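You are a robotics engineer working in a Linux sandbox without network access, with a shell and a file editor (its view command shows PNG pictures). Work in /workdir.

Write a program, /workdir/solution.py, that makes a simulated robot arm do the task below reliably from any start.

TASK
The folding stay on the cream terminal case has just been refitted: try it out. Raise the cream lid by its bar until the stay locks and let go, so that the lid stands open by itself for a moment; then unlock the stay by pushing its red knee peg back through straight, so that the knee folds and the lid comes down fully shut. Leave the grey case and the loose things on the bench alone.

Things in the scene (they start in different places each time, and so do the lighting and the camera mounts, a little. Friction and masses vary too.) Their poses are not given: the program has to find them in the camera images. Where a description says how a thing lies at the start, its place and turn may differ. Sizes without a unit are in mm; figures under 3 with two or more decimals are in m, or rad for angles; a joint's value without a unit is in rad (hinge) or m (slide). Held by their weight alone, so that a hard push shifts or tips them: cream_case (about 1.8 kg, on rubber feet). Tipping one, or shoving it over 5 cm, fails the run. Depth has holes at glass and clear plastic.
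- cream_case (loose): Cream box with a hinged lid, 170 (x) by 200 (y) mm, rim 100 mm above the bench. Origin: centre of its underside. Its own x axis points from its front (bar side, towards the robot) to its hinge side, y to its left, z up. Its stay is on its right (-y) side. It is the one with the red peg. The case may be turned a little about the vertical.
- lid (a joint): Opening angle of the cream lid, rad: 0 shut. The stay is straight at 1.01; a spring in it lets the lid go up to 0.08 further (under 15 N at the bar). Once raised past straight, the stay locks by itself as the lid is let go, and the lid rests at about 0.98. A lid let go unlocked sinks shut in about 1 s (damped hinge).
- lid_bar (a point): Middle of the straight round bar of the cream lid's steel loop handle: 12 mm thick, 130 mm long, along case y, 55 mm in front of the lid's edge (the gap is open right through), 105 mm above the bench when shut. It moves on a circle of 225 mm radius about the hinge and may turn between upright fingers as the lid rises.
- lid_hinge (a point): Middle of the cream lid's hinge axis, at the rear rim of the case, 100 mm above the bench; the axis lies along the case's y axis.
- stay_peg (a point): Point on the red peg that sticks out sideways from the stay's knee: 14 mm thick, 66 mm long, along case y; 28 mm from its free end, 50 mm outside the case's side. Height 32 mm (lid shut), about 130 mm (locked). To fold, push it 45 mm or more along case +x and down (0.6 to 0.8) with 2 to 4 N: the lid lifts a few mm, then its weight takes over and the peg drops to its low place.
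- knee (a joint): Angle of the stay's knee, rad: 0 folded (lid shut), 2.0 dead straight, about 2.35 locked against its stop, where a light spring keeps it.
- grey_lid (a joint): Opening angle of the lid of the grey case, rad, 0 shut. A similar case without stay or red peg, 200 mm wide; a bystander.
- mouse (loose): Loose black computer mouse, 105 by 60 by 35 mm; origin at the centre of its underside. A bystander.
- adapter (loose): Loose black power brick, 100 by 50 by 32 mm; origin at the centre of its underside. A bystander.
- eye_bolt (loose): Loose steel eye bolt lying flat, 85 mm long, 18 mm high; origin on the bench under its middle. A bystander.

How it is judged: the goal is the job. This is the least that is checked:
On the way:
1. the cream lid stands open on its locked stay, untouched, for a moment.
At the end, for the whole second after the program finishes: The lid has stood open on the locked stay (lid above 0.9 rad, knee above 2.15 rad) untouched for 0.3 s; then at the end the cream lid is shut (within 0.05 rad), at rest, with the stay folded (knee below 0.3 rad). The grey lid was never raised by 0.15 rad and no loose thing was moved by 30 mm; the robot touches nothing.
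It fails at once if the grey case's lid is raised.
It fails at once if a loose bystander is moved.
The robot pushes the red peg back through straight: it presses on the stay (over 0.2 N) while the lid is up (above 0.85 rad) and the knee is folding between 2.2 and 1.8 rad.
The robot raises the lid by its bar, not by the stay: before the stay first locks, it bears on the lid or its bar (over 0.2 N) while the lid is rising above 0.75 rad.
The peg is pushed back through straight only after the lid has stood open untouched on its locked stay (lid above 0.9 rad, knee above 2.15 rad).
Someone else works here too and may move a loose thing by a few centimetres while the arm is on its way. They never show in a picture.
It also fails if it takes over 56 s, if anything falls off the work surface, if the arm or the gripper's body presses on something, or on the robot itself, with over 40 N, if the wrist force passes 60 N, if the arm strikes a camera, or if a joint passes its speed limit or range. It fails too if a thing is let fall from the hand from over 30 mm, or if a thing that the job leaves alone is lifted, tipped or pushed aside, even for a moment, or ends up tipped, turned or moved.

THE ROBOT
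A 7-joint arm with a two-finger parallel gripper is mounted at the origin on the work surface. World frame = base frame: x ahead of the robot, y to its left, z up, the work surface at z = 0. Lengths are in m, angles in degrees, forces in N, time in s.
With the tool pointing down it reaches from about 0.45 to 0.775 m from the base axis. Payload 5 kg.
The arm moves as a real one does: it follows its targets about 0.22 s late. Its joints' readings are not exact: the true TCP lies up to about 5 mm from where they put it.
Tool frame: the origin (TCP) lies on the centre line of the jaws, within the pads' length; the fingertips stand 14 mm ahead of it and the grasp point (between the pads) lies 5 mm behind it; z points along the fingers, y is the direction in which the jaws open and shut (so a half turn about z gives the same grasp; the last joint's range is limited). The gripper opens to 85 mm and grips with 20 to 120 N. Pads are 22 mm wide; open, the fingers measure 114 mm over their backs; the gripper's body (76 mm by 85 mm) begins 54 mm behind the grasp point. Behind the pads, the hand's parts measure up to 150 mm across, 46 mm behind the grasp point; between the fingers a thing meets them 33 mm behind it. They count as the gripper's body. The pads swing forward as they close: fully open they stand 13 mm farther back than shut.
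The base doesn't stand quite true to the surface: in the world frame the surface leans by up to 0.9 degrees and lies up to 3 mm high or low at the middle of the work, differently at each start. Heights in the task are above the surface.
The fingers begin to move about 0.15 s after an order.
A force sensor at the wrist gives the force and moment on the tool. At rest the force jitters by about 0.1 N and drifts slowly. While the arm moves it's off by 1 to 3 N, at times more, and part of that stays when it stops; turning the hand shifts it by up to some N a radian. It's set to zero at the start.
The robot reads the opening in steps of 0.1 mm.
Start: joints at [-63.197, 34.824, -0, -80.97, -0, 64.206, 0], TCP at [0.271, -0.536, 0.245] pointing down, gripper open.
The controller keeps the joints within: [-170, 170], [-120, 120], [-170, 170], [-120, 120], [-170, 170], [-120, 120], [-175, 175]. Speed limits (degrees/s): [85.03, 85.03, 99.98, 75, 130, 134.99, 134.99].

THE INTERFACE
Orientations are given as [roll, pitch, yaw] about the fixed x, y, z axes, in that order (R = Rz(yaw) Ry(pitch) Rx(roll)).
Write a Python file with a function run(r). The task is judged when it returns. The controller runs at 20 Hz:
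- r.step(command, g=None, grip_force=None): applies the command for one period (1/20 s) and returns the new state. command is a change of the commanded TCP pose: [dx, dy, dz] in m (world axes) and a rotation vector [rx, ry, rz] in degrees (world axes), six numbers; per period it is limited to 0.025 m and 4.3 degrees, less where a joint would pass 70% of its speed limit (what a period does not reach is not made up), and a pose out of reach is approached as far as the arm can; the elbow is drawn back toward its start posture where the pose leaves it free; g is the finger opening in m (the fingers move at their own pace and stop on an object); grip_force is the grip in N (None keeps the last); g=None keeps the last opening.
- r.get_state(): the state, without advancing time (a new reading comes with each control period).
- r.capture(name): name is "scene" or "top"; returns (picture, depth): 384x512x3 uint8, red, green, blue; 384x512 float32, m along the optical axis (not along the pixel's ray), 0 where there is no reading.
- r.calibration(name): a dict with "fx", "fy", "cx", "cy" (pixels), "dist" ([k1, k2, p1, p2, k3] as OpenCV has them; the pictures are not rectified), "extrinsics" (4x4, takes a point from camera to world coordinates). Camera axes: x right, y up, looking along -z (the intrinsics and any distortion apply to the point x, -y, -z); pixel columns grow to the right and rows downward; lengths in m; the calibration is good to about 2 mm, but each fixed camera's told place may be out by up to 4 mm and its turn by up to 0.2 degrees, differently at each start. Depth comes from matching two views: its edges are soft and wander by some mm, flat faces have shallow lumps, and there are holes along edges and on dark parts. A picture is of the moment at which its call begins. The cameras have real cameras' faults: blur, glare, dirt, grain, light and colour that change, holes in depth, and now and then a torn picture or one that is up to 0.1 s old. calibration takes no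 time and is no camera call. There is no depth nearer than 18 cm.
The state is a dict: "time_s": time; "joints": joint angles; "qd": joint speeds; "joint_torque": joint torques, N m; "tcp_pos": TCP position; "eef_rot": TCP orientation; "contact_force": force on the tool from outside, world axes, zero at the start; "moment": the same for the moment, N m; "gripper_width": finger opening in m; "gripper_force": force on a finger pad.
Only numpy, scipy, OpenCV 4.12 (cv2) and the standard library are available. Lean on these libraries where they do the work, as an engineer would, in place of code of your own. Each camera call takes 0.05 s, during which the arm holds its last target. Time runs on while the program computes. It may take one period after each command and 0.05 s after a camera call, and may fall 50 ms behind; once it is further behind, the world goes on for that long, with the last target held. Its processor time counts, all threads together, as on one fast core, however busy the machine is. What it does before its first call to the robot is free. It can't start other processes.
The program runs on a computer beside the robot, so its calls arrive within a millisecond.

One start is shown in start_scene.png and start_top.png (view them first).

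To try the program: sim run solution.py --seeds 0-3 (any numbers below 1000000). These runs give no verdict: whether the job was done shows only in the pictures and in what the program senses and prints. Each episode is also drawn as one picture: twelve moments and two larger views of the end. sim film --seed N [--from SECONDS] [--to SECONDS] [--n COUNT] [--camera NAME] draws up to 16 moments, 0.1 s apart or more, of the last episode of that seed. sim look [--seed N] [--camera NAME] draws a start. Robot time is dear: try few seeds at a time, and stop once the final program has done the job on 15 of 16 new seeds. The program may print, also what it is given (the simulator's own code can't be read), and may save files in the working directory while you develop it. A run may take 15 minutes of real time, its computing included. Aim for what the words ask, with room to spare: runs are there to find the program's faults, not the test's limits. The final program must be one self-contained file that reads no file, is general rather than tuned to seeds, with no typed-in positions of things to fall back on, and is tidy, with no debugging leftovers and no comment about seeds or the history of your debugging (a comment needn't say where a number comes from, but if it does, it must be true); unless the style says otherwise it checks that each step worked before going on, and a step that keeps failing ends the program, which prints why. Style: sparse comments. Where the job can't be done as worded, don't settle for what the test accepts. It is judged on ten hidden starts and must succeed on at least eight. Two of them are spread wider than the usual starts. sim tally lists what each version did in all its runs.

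View /workdir/start_scene.png

View /workdir/start_top.png

```bash
cd /workdir; ls -la; sim --help; sim run --help; sim film --help; sim look --help; nproc; python3 -c "import matplotlib; print(1)"
```

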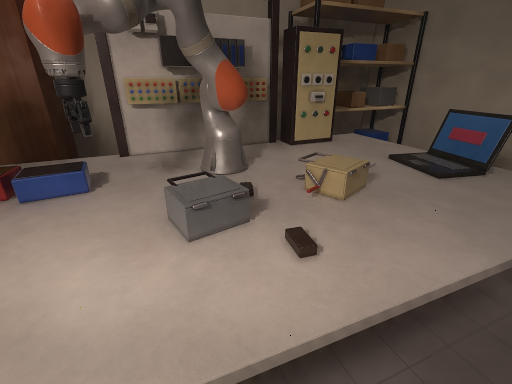

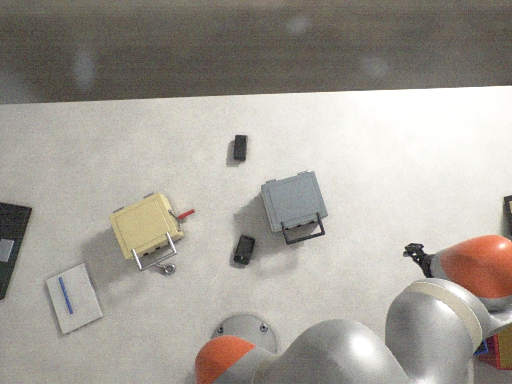

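```text
total 540
drwxr-xr-x  3 agent agent   4096 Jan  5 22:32 .
drwxr-xr-x 23 root  root    4096 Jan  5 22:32 ..
drwxr-xr-x  2 agent agent   4096 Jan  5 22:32 pics
-rw-r--r--  1 agent agent 195756 Jan  1  1970 start_scene.png
-rw-r--r--  1 agent agent 343189 Jan  1  1970 start_top.png
usage: sim [-h] {run,look,film,tally} ...

positional arguments:
  {run,look,film,tally}

options:
  -h, --help            show this help message and exit
usage: sim run [-h] [--seeds SEEDS] [--film] program

positional arguments:
  program

options:
  -h, --help     show this help message and exit
  --seeds SEEDS
  --film
usage: sim film [-h] [--seed SEED] [--from START] [--to STOP] [--n N]
                [--camera CAMERA]

options:
  -h, --help       show this help message and exit
  --seed SEED
  --from START
  --to STOP
  --n N
  --camera CAMERA
usage: sim look [-h] [--seed SEED] [--camera CAMERA]

options:
  -h, --help       show this help message and exit
  --seed SEED
  --camera CAMERA
4
Traceback (most recent call last):
  File "<string>", line 1, in <module>
    import matplotlib; print(1)
    ^^^^^^^^^^^^^^^^^
ModuleNotFoundError: No module named 'matplotlib'
```

```bash
cd /workdir; mkdir -p data; cat > cap.py <<'E'
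import numpy as np, pickle, time
def run(r):
    d={'state':r.get_state()}
    for n in('top','scene'):
        d[n]=[r.capture(n) for _ in range(3)]; d[n+'_cal']=r.calibration(n)
    fn='/workdir/data/cap_%d.pkl'%(abs(d['top_cal']['extrinsics'][0][3])*1e7)
    print(fn); pickle.dump(d,open(fn,'wb'))
    print(d['state'],d['top_cal'],d['scene_cal'])
E
time sim run cap.py --seeds 0-5; ls data pics
```

```text
seed 0: ran (1.6 s)
  peaks (forces smoothed over 0.04 s; joint_speed as a share of its limit): {'wrist_N': 0.02, 'joint_speed': 0.0}
  printed:
    /workdir/data/cap_3244064.pkl
    {'time_s': 0.0, 'joints': array([-6.31973363e+01,  3.48243301e+01,  1.80536596e-04, -8.09703346e+01,
           -5.65749034e-06,  6.42054665e+01,  1.76626445e-04]), 'qd': array([-0.08817928, -0.03373046, -0.0679142 , -0.04556874,  0.05711981,
            0.07124464,  0.01520554]), 'joint_torque': array([-2.05027044e-01, -5.79066436e+01, -6.13871271e-01,  2.39601968e+01,
           -6.54017492e-01, -5.46355473e-03,  1.31041569e-02]), 'tcp_pos': array([ 0.2705481 , -0.53552849,  0.24532195]), 'eef_rot': array([-1.79999902e+02,  1.31197022e-04, -6.31973623e+01]), 'contact_force': array([0., 0., 0.]), 'moment': array([-0.00142449, -0.00092141, -0.00214265]), 'gripper_force': 0.0, 'gripper_width': 0.085426} {'fx': 314.88800000000003, 'fy': 314.472, 'cx': 253.708, 'cy': 192.716, 'dist': array([-0.04968,  0.05976, -0.0006 ,  0.00123, -0.02101]), 'extrinsics': array([[-0.02455513,  0.97880023, -0.20334002,  0.32440641],
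           [-0.99964472, -0.02614984, -0.00515913, -0.07303783],
           [-0.01036707,  0.20314109,  0.97909459,  1.20872671],
           [ 0.        ,  0.        ,  0.        ,  1.        ]])} {'fx': 265.70666666666665, 'fy': 265.70666666666665, 'cx': 255.5, 'cy': 191.5, 'dist': array([0.0016, 0.    , 0.    , 0.    , 0.    ]), 'extrinsics': array([[ 0.37533896, -0.39169846,  0.84005535,  1.23106326],
           [ 0.92681502,  0.14726037, -0.34543929, -0.33424785],
           [ 0.01160118,  0.90823274,  0.41830456,  0.42438817],
           [ 0.        ,  0.        ,  0.        ,  1.        ]])}
seed 1: ran (1.6 s)
  peaks (forces smoothed over 0.04 s; joint_speed as a share of its limit): {'wrist_N': 0.02, 'joint_speed': 0.0}
  printed:
    /workdir/data/cap_3243466.pkl
    {'time_s': 0.0, 'joints': array([-6.31972223e+01,  3.48244415e+01,  2.14105450e-05, -8.09704525e+01,
            3.23614612e-05,  6.42057654e+01, -4.56847241e-05]), 'qd': array([-0.06825309, -0.00709598,  0.10263185,  0.05369256,  0.05238751,
            0.03706179,  0.05156535]), 'joint_torque': array([ 6.69942717e-01, -5.79802364e+01, -1.91684336e-01,  2.39390827e+01,
           -6.02812498e-01,  7.22960372e-03,  1.28904951e-02]), 'tcp_pos': array([ 0.27054673, -0.5355262 ,  0.24532004]), 'eef_rot': array([-1.79999959e+02,  6.59379178e-04, -6.31971732e+01]), 'contact_force': array([0., 0., 0.]), 'moment': array([ 0.00211439, -0.00483763,  0.00143126]), 'gripper_force': 0.0, 'gripper_width': 0.085426} {'fx': 314.88800000000003, 'fy': 314.472, 'cx': 253.708, 'cy': 192.716, 'dist': array([-0.04968,  0.05976, -0.0006 ,  0.00123, -0.02101]), 'extrinsics': array([[-0.04071258,  0.97912781, -0.19912612,  0.32434665],
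           [-0.99914759, -0.04125636,  0.00141935, -0.05211679],
           [-0.0068255 ,  0.19901416,  0.97997284,  1.23151946],
           [ 0.        ,  0.        ,  0.        ,  1.        ]])} {'fx': 265.70666666666665, 'fy': 265.70666666666665, 'cx': 255.5, 'cy': 191.5, 'dist': array([0.0016, 0.    , 0.    , 0.    , 0.    ]), 'extrinsics': array([[ 0.40771529, -0.33920761,  0.84776555,  1.23763284],
           [ 0.91310619,  0.14911438, -0.37947593, -0.35237806],
           [ 0.00230709,  0.92881812,  0.37052878,  0.37935016],
           [ 0.        ,  0.        ,  0.        ,  1.        ]])}
seed 2: ran (1.6 s)
  peaks (forces smoothed over 0.04 s; joint_speed as a share of its limit): {'wrist_N': 0.04, 'joint_speed': 0.0}
  printed:
    /workdir/data/cap_3154877.pkl
    {'time_s': 0.0, 'joints': array([-6.31970613e+01,  3.48244417e+01,  9.45015687e-05, -8.09703523e+01,
           -9.14745120e-05,  6.42058587e+01,  3.04373179e-05]), 'qd': array([ 0.05458886,  0.04090433,  0.03953313, -0.05113391,  0.05297716,
            0.02035065,  0.00554892]), 'joint_torque': array([-4.11522675e-01, -5.78905040e+01, -7.26575579e-01,  2.39655847e+01,
           -6.59089291e-01, -5.53685423e-03, -2.32295236e-03]), 'tcp_pos': array([ 0.27054853, -0.53552567,  0.24532067]), 'eef_rot': array([ 1.79999972e+02,  6.52693859e-04, -6.31969744e+01]), 'contact_force': array([0., 0., 0.]), 'moment': array([ 0.0005325 ,  0.0027781 , -0.00151306]), 'gripper_force': 0.0, 'gripper_width': 0.085426} {'fx': 314.88800000000003, 'fy': 314.472, 'cx': 253.708, 'cy': 192.716, 'dist': array([-0.04968,  0.05976, -0.0006 ,  0.00123, -0.02101]), 'extrinsics': array([[-0.10718368,  0.97211536, -0.20857466,  0.31548777],
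           [-0.99420936, -0.10642171,  0.01490517, -0.04803051],
           [-0.00770733,  0.20896447,  0.97789286,  1.23074915],
           [ 0.        ,  0.        ,  0.        ,  1.        ]])} {'fx': 265.70666666666665, 'fy': 265.70666666666665, 'cx': 255.5, 'cy': 191.5, 'dist': array([0.0016, 0.    , 0.    , 0.    , 0.    ]), 'extrinsics': array([[ 0.35982357, -0.38009377,  0.85208903,  1.24981054],
           [ 0.93293696,  0.15878254, -0.32313578, -0.33042684],
           [-0.01247496,  0.91121722,  0.41173723,  0.41036105],
           [ 0.        ,  0.        ,  0.        ,  1.        ]])}
seed 3: ran (1.6 s)
  peaks (forces smoothed over 0.04 s; joint_speed as a share of its limit): {'wrist_N': 0.03, 'joint_speed': 0.0}
  printed:
    /workdir/data/cap_3136836.pkl
    {'time_s': 0.0, 'joints': array([-6.31971835e+01,  3.48244171e+01, -1.61263386e-05, -8.09703613e+01,
            1.81573896e-04,  6.42057082e+01,  6.98832376e-05]), 'qd': array([ 0.02173931,  0.05420156, -0.02148364, -0.04332666,  0.0040611 ,
           -0.05853213,  0.00811603]), 'joint_torque': array([-8.68762197e-01, -5.82578470e+01, -9.52225242e-01,  2.37944596e+01,
           -6.76035070e-01,  3.25165712e-02,  1.58070210e-02]), 'tcp_pos': array([ 0.27054785, -0.53552683,  0.24532087]), 'eef_rot': array([-1.79999846e+02,  4.86601120e-04, -6.31973456e+01]), 'contact_force': array([0., 0., 0.]), 'moment': array([-0.00140722, -0.00195629, -0.00299151]), 'gripper_force': 0.0, 'gripper_width': 0.085426} {'fx': 314.88800000000003, 'fy': 314.472, 'cx': 253.708, 'cy': 192.716, 'dist': array([-0.04968,  0.05976, -0.0006 ,  0.00123, -0.02101]), 'extrinsics': array([[ 0.02312758,  0.98118618, -0.19167368,  0.31368362],
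           [-0.99966946,  0.02054361, -0.01545767, -0.05745156],
           [-0.01122919,  0.19196782,  0.98133698,  1.22741114],
           [ 0.        ,  0.        ,  0.        ,  1.        ]])} {'fx': 265.70666666666665, 'fy': 265.70666666666665, 'cx': 255.5, 'cy': 191.5, 'dist': array([0.0016, 0.    , 0.    , 0.    , 0.    ]), 'extrinsics': array([[ 0.37452636, -0.39512796,  0.838811  ,  1.24327961],
           [ 0.92720996,  0.15626539, -0.34038626, -0.34383645],
           [ 0.003419  ,  0.90523755,  0.42489209,  0.41986289],
           [ 0.        ,  0.        ,  0.        ,  1.        ]])}
seed 4: ran (1.6 s)
  peaks (forces smoothed over 0.04 s; joint_speed as a share of its limit): {'wrist_N': 0.02, 'joint_speed': 0.0}
  printed:
    /workdir/data/cap_3206018.pkl
    {'time_s': 0.0, 'joints': array([-6.31971966e+01,  3.48244447e+01,  6.22997936e-05, -8.09702718e+01,
            5.30272854e-05,  6.42056975e+01, -1.77200200e-04]), 'qd': array([-0.02214473, -0.04474028, -0.04233239,  0.00513881,  0.03671632,
           -0.00316322,  0.00117799]), 'joint_torque': array([ 5.34690939e-01, -5.81208650e+01, -2.79760142e-01,  2.38772390e+01,
           -6.23636068e-01,  3.06820606e-02, -5.73334120e-03]), 'tcp_pos': array([ 0.27054821, -0.53552744,  0.24532114]), 'eef_rot': array([-1.79999917e+02,  4.13992922e-04, -6.31969913e+01]), 'contact_force': array([0., 0., 0.]), 'moment': array([ 0.00555648, -0.00399089,  0.00596702]), 'gripper_force': 0.0, 'gripper_width': 0.085426} {'fx': 314.88800000000003, 'fy': 314.472, 'cx': 253.708, 'cy': 192.716, 'dist': array([-0.04968,  0.05976, -0.0006 ,  0.00123, -0.02101]), 'extrinsics': array([[ 0.09034073,  0.97487845, -0.20359411,  0.32060186],
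           [-0.99589338,  0.08964443, -0.01265905, -0.06267022],
           [ 0.00591005,  0.20390165,  0.97897354,  1.23809629],
           [ 0.        ,  0.        ,  0.        ,  1.        ]])} {'fx': 265.70666666666665, 'fy': 265.70666666666665, 'cx': 255.5, 'cy': 191.5, 'dist': array([0.0016, 0.    , 0.    , 0.    , 0.    ]), 'extrinsics': array([[ 0.3701224 , -0.3487796 ,  0.86102393,  1.25087609],
           [ 0.92885514,  0.15431721, -0.33677043, -0.3152646 ],
           [-0.01541215,  0.92441278,  0.38108198,  0.40853644],
           [ 0.        ,  0.        ,  0.        ,  1.        ]])}
seed 5: ran (1.6 s)
  peaks (forces smoothed over 0.04 s; joint_speed as a share of its limit): {'wrist_N': 0.02, 'joint_speed': 0.0}
  printed:
    /workdir/data/cap_3183145.pkl
    {'time_s': 0.0, 'joints': array([-6.31971761e+01,  3.48243212e+01,  3.80177966e-05, -8.09705349e+01,
            7.54658123e-05,  6.42055520e+01, -2.24361319e-04]), 'qd': array([-0.04559319, -0.08762473,  0.02285744, -0.00395138,  0.03087081,
           -0.09709907, -0.05337563]), 'joint_torque': array([-3.14446038e-01, -5.77758190e+01, -6.67360502e-01,  2.39972655e+01,
           -6.66047965e-01, -1.93658155e-02,  1.89697665e-02]), 'tcp_pos': array([ 0.27054777, -0.53552639,  0.24532078]), 'eef_rot': array([-1.79999910e+02,  4.08095851e-04, -6.31969534e+01]), 'contact_force': array([0., 0., 0.]), 'moment': array([-0.00046959,  0.00125693,  0.00201488]), 'gripper_force': 0.0, 'gripper_width': 0.085426} {'fx': 314.88800000000003, 'fy': 314.472, 'cx': 253.708, 'cy': 192.716, 'dist': array([-0.04968,  0.05976, -0.0006 ,  0.00123, -0.02101]), 'extrinsics': array([[-0.10843342,  0.97398663, -0.198978  ,  0.31831454],
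           [-0.99398139, -0.10936592,  0.00633163, -0.05635359],
           [-0.01559448,  0.19846699,  0.9799835 ,  1.21937359],
           [ 0.        ,  0.        ,  0.        ,  1.        ]])} {'fx': 265.70666666666665, 'fy': 265.70666666666665, 'cx': 255.5, 'cy': 191.5, 'dist': array([0.0016, 0.    , 0.    , 0.    , 0.    ]), 'extrinsics': array([[ 0.38443825, -0.37446937,  0.84378903,  1.23643714],
           [ 0.92260768,  0.12450653, -0.36509339, -0.34942616],
           [ 0.03165905,  0.91884211,  0.39335339,  0.40608724],
           [ 0.        ,  0.        ,  0.        ,  1.        ]])}
6 run
data:
cap_3136836.pkl
cap_3154877.pkl
cap_3183145.pkl
cap_3206018.pkl
cap_3243466.pkl
cap_3244064.pkl

pics:

real	0m16.363s
user	0m0.037s
sys	0m0.012s
```

```bash
cd /workdir; cd data; i=0; for n in 3244064 3243466 3154877 3136836 3206018 3183145; do mv cap_$n.pkl s$i.pkl; i=$((i+1)); done; cd ..
cat > view.py <<'E'
import numpy as np,pickle,cv2
def cloud(dep,c):
    K=np.array([[c['fx'],0,c['cx']],[0,c['fy'],c['cy']],[0,0,1]])
    v,u=np.mgrid[:384,:512]
    n=cv2.undistortPoints(np.stack([u,v],-1).reshape(-1,1,2).astype(np.float32),K,c['dist']).reshape(384,512,2)
    p=np.stack([n[...,0],-n[...,1],-np.ones_like(dep)],-1)*dep[...,None]
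    E=c['extrinsics'];return p@E[:3,:3].T+E[:3,3]
if __name__=='__main__':
  D=[pickle.load(open(f'data/s{i}.pkl','rb')) for i in range(6)]
  for n in('top','scene'):
    im=[d[n][0][0][...,::-1] for d in D]
    cv2.imwrite(f'pics/all_{n}.png',np.vstack([np.hstack(im[:3]),np.hstack(im[3:])]))
E
python3 view.py
```

View /workdir/pics/all_top.png

View /workdir/pics/all_scene.png

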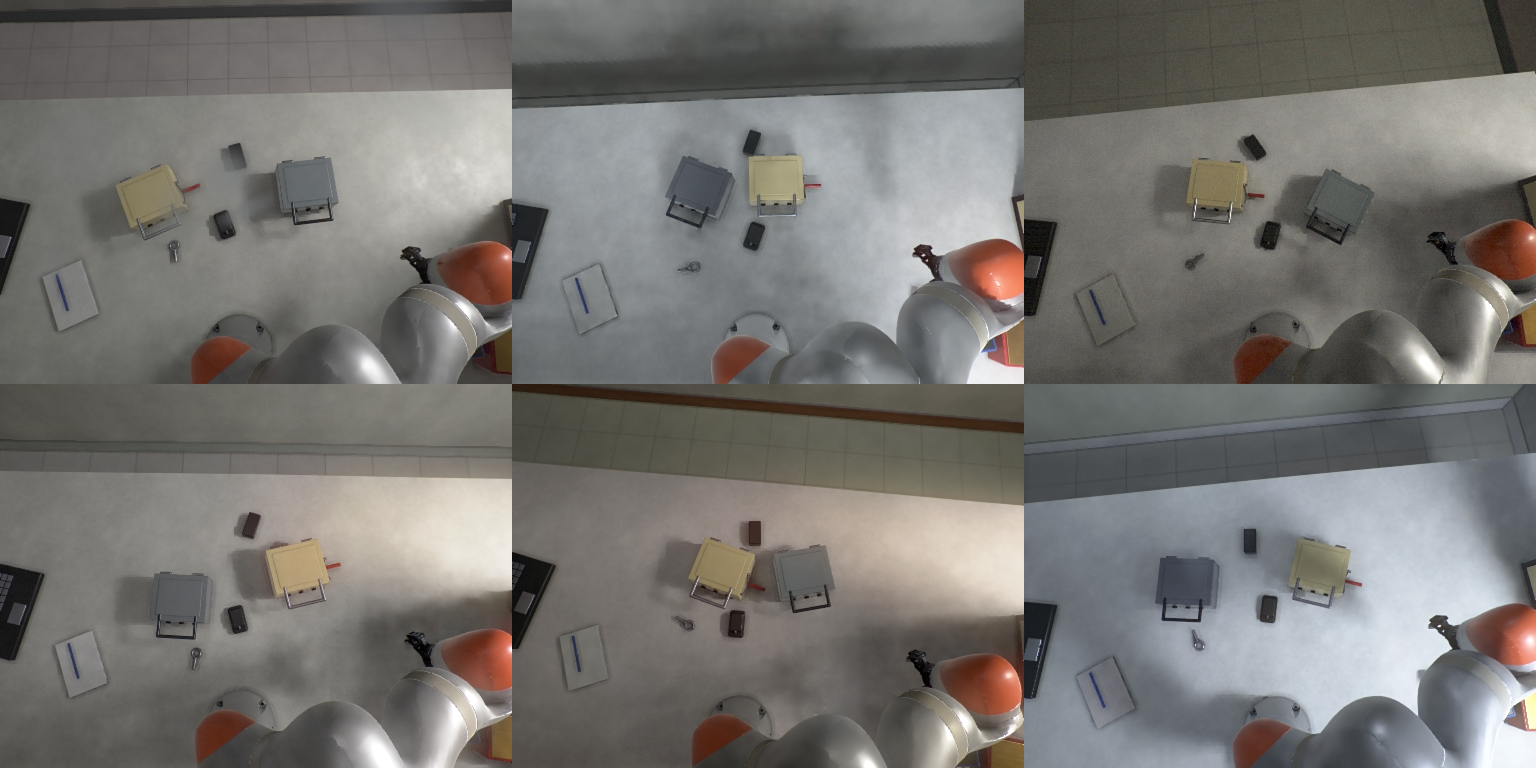

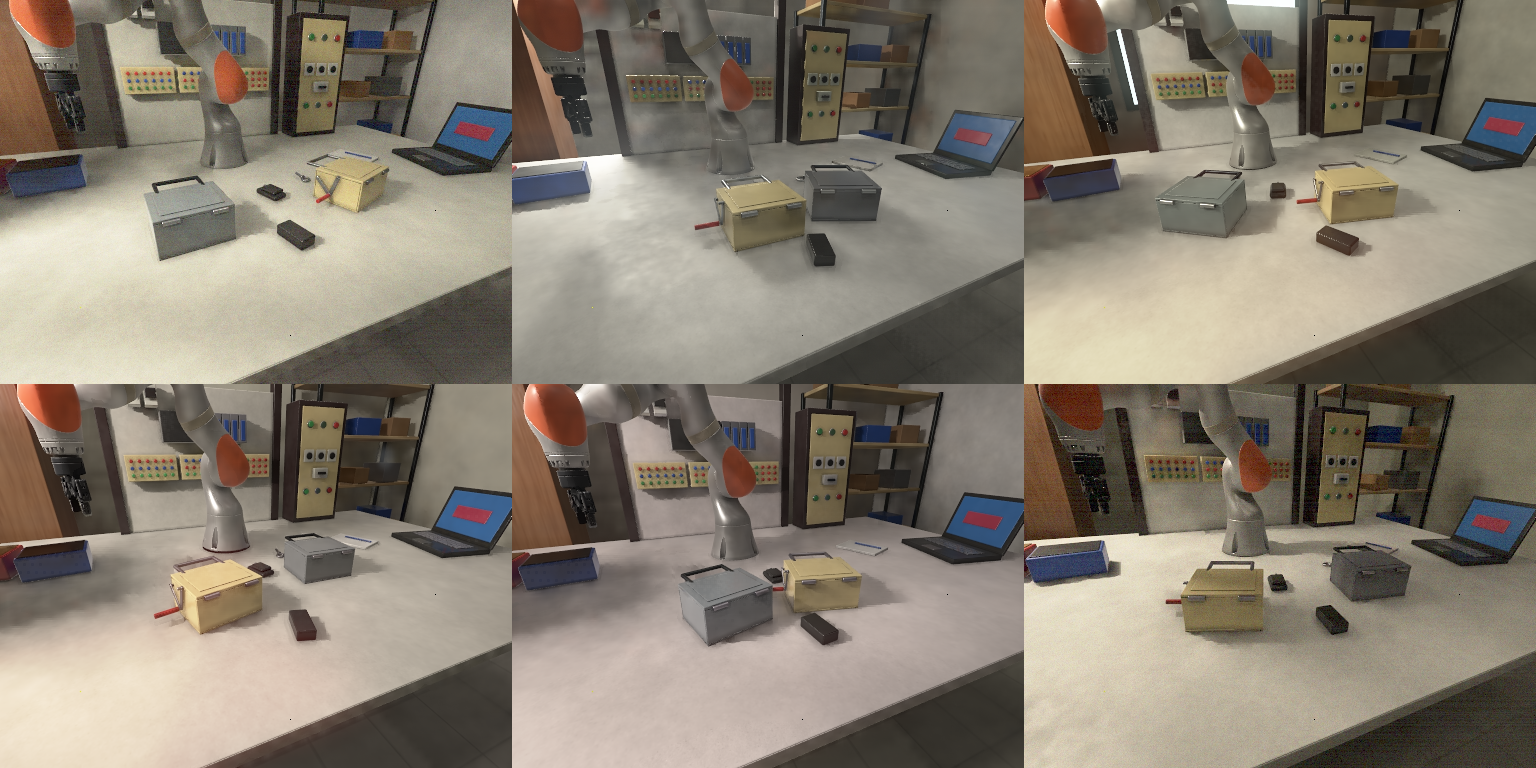

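```bash
cd /workdir; cat > v2.py <<'E'
from view import *
D=[pickle.load(open(f'data/s{i}.pkl','rb')) for i in range(6)]
ct=[(155,200),(270,185),(197,188),(300,188),(212,188),(298,186)]
cs=[(345,185),(245,212),(325,195),(212,210),(305,200),(195,212)]
rows=[[],[],[]]
for d,c,s in zip(D,ct,cs):
    im,dep=d['top'][0];P=cloud(dep,d['top_cal'])
    sl=np.s_[c[1]-55:c[1]+55,c[0]-55:c[0]+55]
    h=cv2.applyColorMap(np.clip(P[...,2]/.13*255,0,255).astype(np.uint8),cv2.COLORMAP_TURBO);h[dep==0]=0
    rows[0].append(cv2.resize(im[sl][...,::-1],(440,440),interpolation=cv2.INTER_CUBIC))
    rows[1].append(cv2.resize(h[sl],(440,440),interpolation=0))
    im=np.mean([x[0] for x in d['scene']],0).astype(np.uint8)
    rows[2].append(cv2.resize(im[s[1]-62:s[1]+62,s[0]-62:s[0]+62,::-1],(440,440),interpolation=cv2.INTER_CUBIC))
cv2.imwrite('pics/z1.png',np.vstack([np.hstack(r[:3]) for r in rows]))
cv2.imwrite('pics/z2.png',np.vstack([np.hstack(r[3:]) for r in rows]))
E
python3 v2.py
```

View /workdir/pics/z1.png

View /workdir/pics/z2.png

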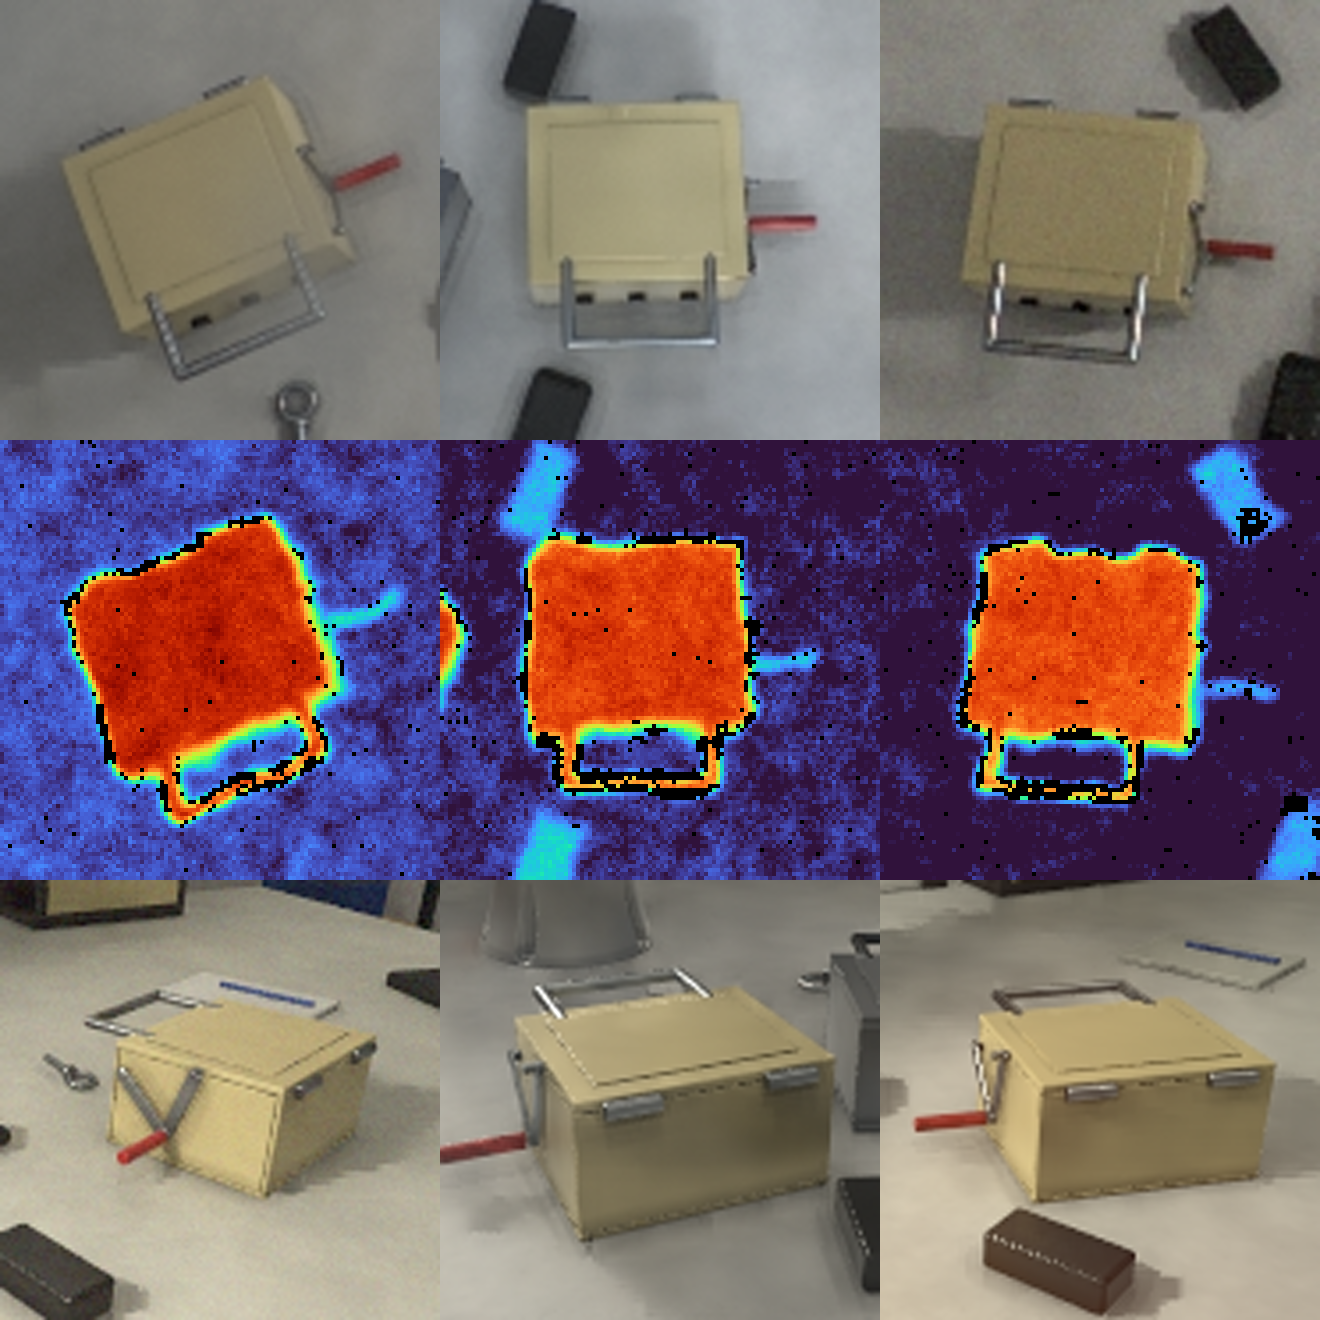

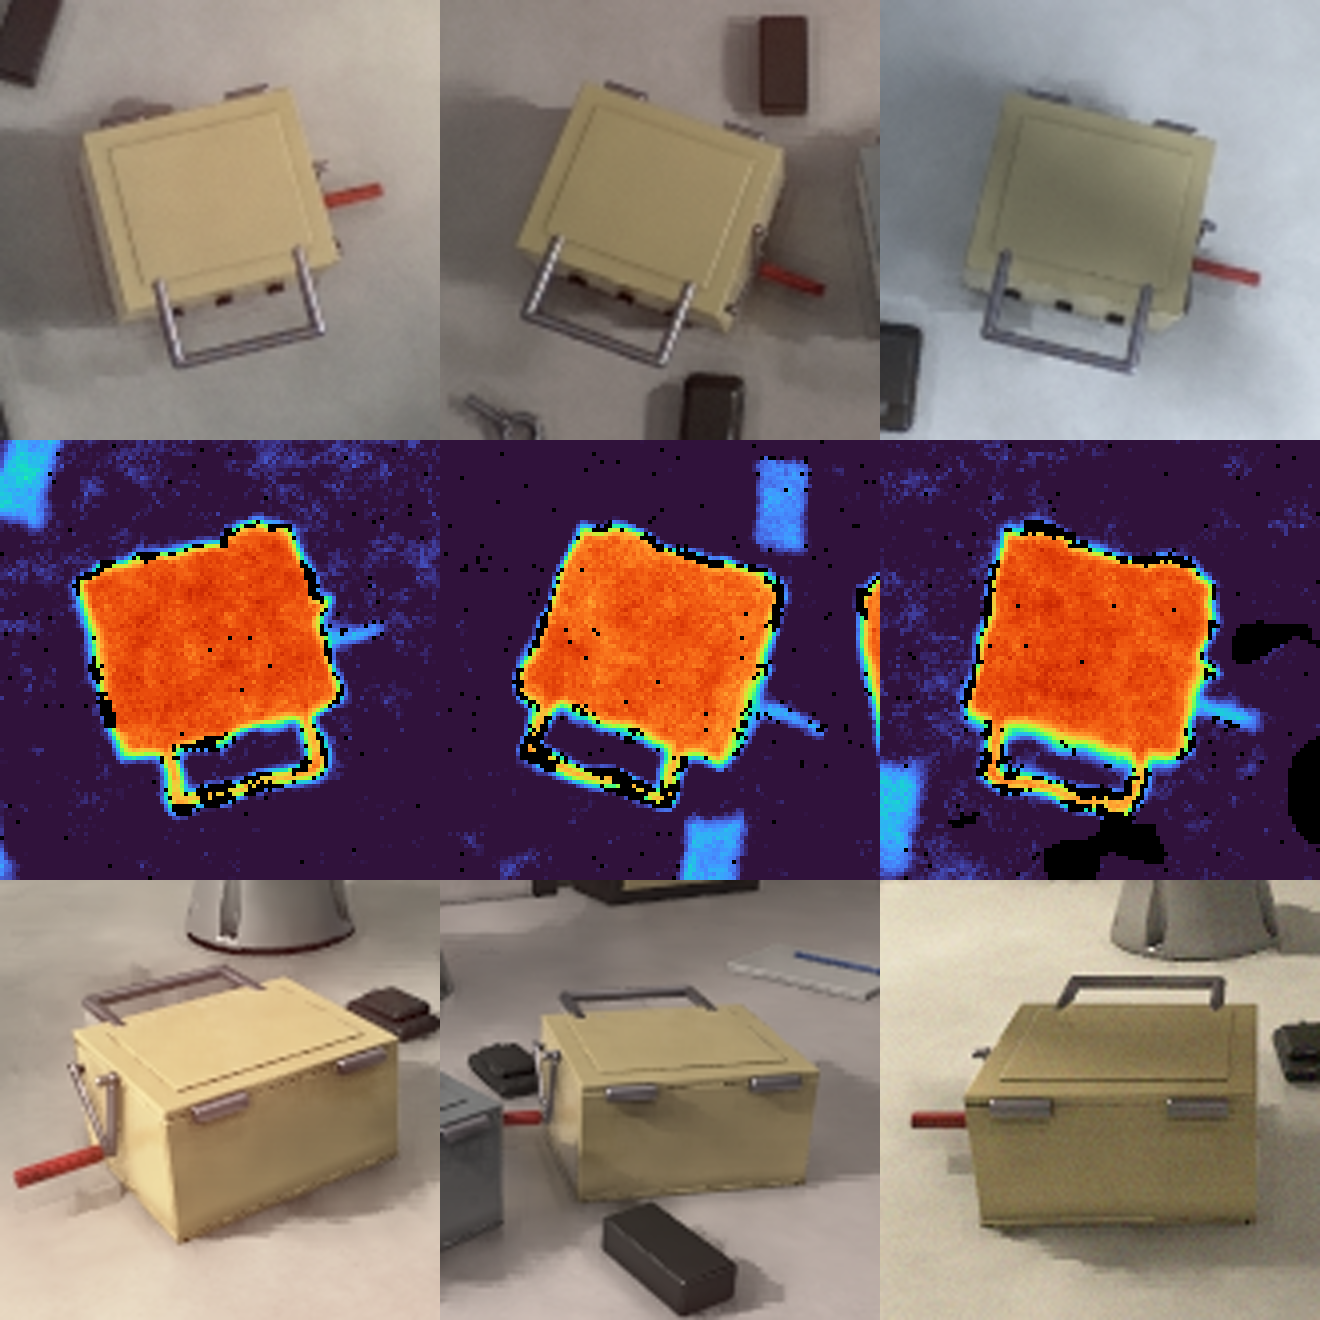

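```bash
cd /workdir; cat > perc.py <<'E'
import cv2
import numpy as np
from scipy import ndimage, optimize
from scipy.spatial.transform import Rotation

# Case geometry in its own frame, m and rad.
HALF_X, HALF_Y, LID_TOP = 0.085, 0.100, 0.108
HINGE = np.array([0.085, 0.0, 0.100])
BAR_SHUT = np.array([-0.140, 0.0, 0.105])
BAR_HALF = 0.065


class Failure(Exception):
    pass


class Case:
    """Pose of the cream case."""

    def __init__(self, x, y, z, yaw):
        self.origin = np.array([x, y, z])
        self.yaw = yaw
        self.R = Rotation.from_euler("z", yaw).as_matrix()

    def world(self, p):
        return np.asarray(p) @ self.R.T + self.origin

    def local(self, p):
        return (np.asarray(p) - self.origin) @ self.R

    def moved(self, dx, dy, dz, dyaw):
        return Case(*(self.origin + [dx, dy, dz]), self.yaw + dyaw)


class View:
    """Median of a few frames of one camera, with its points in the world frame."""

    def __init__(self, r, name, frames=3):
        cal = r.calibration(name)
        self.K = np.array([[cal["fx"], 0, cal["cx"]], [0, cal["fy"], cal["cy"]], [0, 0, 1]])
        self.dist = np.asarray(cal["dist"], float)
        pose = np.asarray(cal["extrinsics"], float)
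        self.R, self.eye = pose[:3, :3] * [1, -1, -1], pose[:3, 3]
        pictures, depths = zip(*(r.capture(name) for _ in range(frames)))
        self.rgb = np.median(pictures, axis=0).astype(np.float32)
        depth = np.median(depths, axis=0)
        depth[depth == 0] = np.nan
        pixels = np.indices(depth.shape, np.float32)[::-1].reshape(2, 1, -1).T
        rays = cv2.undistortPoints(np.ascontiguousarray(pixels), self.K, self.dist)
        rays = np.dstack([rays.reshape(*depth.shape, 2), np.ones(depth.shape)])
        self.rays = rays @ self.R.T
        self.points = self.eye + self.rays * depth[..., None]
        red, green, blue = cv2.split(cv2.GaussianBlur(self.rgb, (0, 0), 0.7) + 8)
        self.yellowness = np.log(np.minimum(red, green) / blue)
        self.redness = np.log(red / np.maximum(green, blue))

    def project(self, points):
        p = (np.reshape(points, (-1, 3)) - self.eye) @ self.R
        return cv2.projectPoints(p, np.zeros(3), np.zeros(3), self.K, self.dist)[0][:, 0]


def bench_plane(view):
    """Coefficients of z = a x + b y + c."""
    p = view.points[::3, ::3].reshape(-1, 3)
    p = p[(p[:, 0] > 0.25) & (p[:, 0] < 0.85) & (abs(p[:, 1]) < 0.55) & (abs(p[:, 2]) < 0.04)]
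    A = np.c_[p[:, :2], np.ones(len(p))]
    keep = np.ones(len(p), bool)
    for band in (0.015, 0.008, 0.006, 0.006):
        plane = np.linalg.lstsq(A[keep], p[keep, 2], rcond=None)[0]
        keep = abs(A @ plane - p[:, 2]) < band
    return plane
E
cat > t1.py <<'E'
from perc import *
import pickle,time
class R:
    def __init__(s,d): s.d=d;s.i=0
    def calibration(s,n): return s.d[n+'_cal']
    def capture(s,n): s.i+=1; return s.d[n][s.i%3]
def load(i): return R(pickle.load(open(f'data/s{i}.pkl','rb')))
np.set_printoptions(precision=4,suppress=True,linewidth=160)
if __name__=='__main__':
 for i in range(6):
    r=load(i)
    for n in ('top','scene'):
        t=time.time();v=View(r,n);pl=bench_plane(v)
        h=v.points[...,2]-v.points[...,:2]@pl[:2]-pl[2]
        m=(v.yellowness>.2)&(abs(h-.11)<.012)&(abs(v.points[...,1])<.5)&(v.points[...,0]>.3)
        m=ndimage.binary_erosion(m,iterations=3)
        print(i,n,np.degrees(pl[:2]),round(pl@[.55,0,1],4),np.median(h[m]).round(4),v.points[m].mean(0),np.median(v.yellowness[m]),np.median(v.yellowness[abs(h)<.005]),round(time.time()-t,2))
E
python3 t1.py
```

```text
0 top [-0.0194  0.5277] 0.0063 0.1102 [0.5561 0.3227 0.1195] 0.25113314 0.034734897 0.11
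0 scene [-0.2703  0.6316] 0.008 0.11 [0.5749 0.287  0.121 ] 0.31448776 0.11309476 0.09
1 top [-0.7626  0.1905] 0.0035 0.1091 [ 0.6091 -0.0908  0.1116] 0.22307432 -0.049476013 0.08
1 scene [-0.7183  0.084 ] -0.002 0.109 [ 0.6352 -0.1107  0.1057] 0.29040647 0.06352195 0.07
2 top [0.2776 0.5558] -0.0049 0.1108 [0.6158 0.155  0.1077] 0.30452147 0.048953705 0.08
2 scene [0.1361 0.8491] -0.0003 0.1094 [0.6325 0.1396 0.1112] 0.3498032 0.1179177 0.07
3 top [0.8463 0.1361] -0.0025 0.1106 [ 0.576  -0.1947  0.1079] 0.26733917 0.03484588 0.07
3 scene [0.8887 0.2101] -0.0032 0.1095 [ 0.6001 -0.2054  0.1063] 0.3047471 0.082912356 0.07
4 top [-0.5762 -0.1936] -0.0062 0.1108 [0.5827 0.1182 0.1038] 0.29981026 0.04422809 0.07
4 scene [-0.6189 -0.088 ] 0.006 0.1104 [0.6052 0.1054 0.1156] 0.2966708 0.041778907 0.06
5 top [-0.0448  0.7442] 0.001 nan [nan nan nan] nan -0.099294595 0.09
5 scene [-0.1025  0.6919] 0.0012 0.1094 [ 0.597  -0.2299  0.1078] 0.35176882 0.11754638 0.07
numpy/_core/fromnumeric.py:3860: RuntimeWarning: Mean of empty slice.
  return _methods._mean(a, axis=axis, dtype=dtype,
numpy/_core/_methods.py:144: RuntimeWarning: invalid value encountered in scalar divide
  ret = ret.dtype.type(ret / rcount)
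/workdir/t1.py:17: RuntimeWarning: Mean of empty slice.
  print(i,n,np.degrees(pl[:2]),round(pl@[.55,0,1],4),np.median(h[m]).round(4),v.points[m].mean(0),np.median(v.yellowness[m]),np.median(v.yellowness[abs(h)<.005]),round(time.time()-t,2))
numpy/_core/_methods.py:136: RuntimeWarning: invalid value encountered in divide
  ret = um.true_divide(
numpy/_core/_methods.py:144: RuntimeWarning: invalid value encountered in divide
  ret = ret.dtype.type(ret / rcount)
```

```bash
cd /workdir; sed -i 's/0.085, 0.100, 0.108/0.085, 0.100, 0.109/' perc.py; cat >> perc.py <<'E'


def rough_pose(top):
    """Pose of the yellowest lid-sized plateau in the overhead view."""
    plane = bench_plane(top)
    p = top.points
    height = p[..., 2] - p[..., :2] @ plane[:2] - plane[2]
    plateau = (abs(height - LID_TOP) < 0.015) & (p[..., 0] > 0.2)
    plateau = ndimage.binary_opening(ndimage.binary_closing(plateau), iterations=3)
    labels, count = ndimage.label(ndimage.binary_fill_holes(plateau))
    found = []
    for k in range(1, count + 1):
        blob = (labels == k) & (abs(height - LID_TOP) < 0.015)
        if blob.sum() < 600:
            continue
        centre, size, angle = cv2.minAreaRect(p[blob][:, :2].astype(np.float32))
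        yaw = np.radians((angle + 45) % 90 - 45)
        z = plane[:2] @ (np.array(centre) - [0.55, 0])
        found.append((np.median(top.yellowness[blob]), Case(*centre, z, yaw)))
    return max(found, key=lambda f: f[0])[1]
E
cat > t2.py <<'E'
from t1 import *
def ortho(v,c,z,s=.0007):
    x=np.arange(.12,-.18,-s);y=np.arange(.13,-.2,-s)
    X,Y=np.meshgrid(x,y,indexing='ij')
    uv=v.project(c.world(np.stack([X,Y,X*0+z],-1))).reshape(*X.shape,2).astype(np.float32)
    im=cv2.remap(v.rgb,uv,None,cv2.INTER_CUBIC)[...,::-1].clip(0,255).astype(np.uint8).copy()
    f=lambda x,y:(int(round((.13-y)/s)),int(round((.12-x)/s)))
    cv2.rectangle(im,f(.085,.1),f(-.085,-.1),(255,0,0));cv2.rectangle(im,f(-.085,.065),f(-.14,-.065),(0,255,0))
    return im
if __name__=='__main__':
  ims=[]
  for i in range(6):
    r=load(i);v=View(r,'top');c=rough_pose(v);print(c.origin,np.degrees(c.yaw),np.hypot(*c.world(BAR_SHUT)[:2]));ims.append(ortho(v,c,.108))
  cv2.imwrite('pics/o.png',np.vstack([np.hstack(ims[:3]),np.hstack(ims[3:])]))
E
python3 t2.py
```

View /workdir/pics/o.png

```text
[0.5518 0.3082 0.0028] 21.679851531982422 0.493581782627574
[ 0.6025 -0.0938 -0.001 ] -4.3942413330078125 0.47029689810990005
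[0.6171 0.1583 0.0019] -9.470359802246094 0.5121564179014002
[ 0.5768 -0.1959 -0.0001] 16.638076782226562 0.5016363320411917
[ 0.5834  0.1215 -0.0007] -12.406036376953125 0.4716832448785042
[ 0.5693 -0.2212 -0.0029] -19.462646484375004 0.47079280514309596
```

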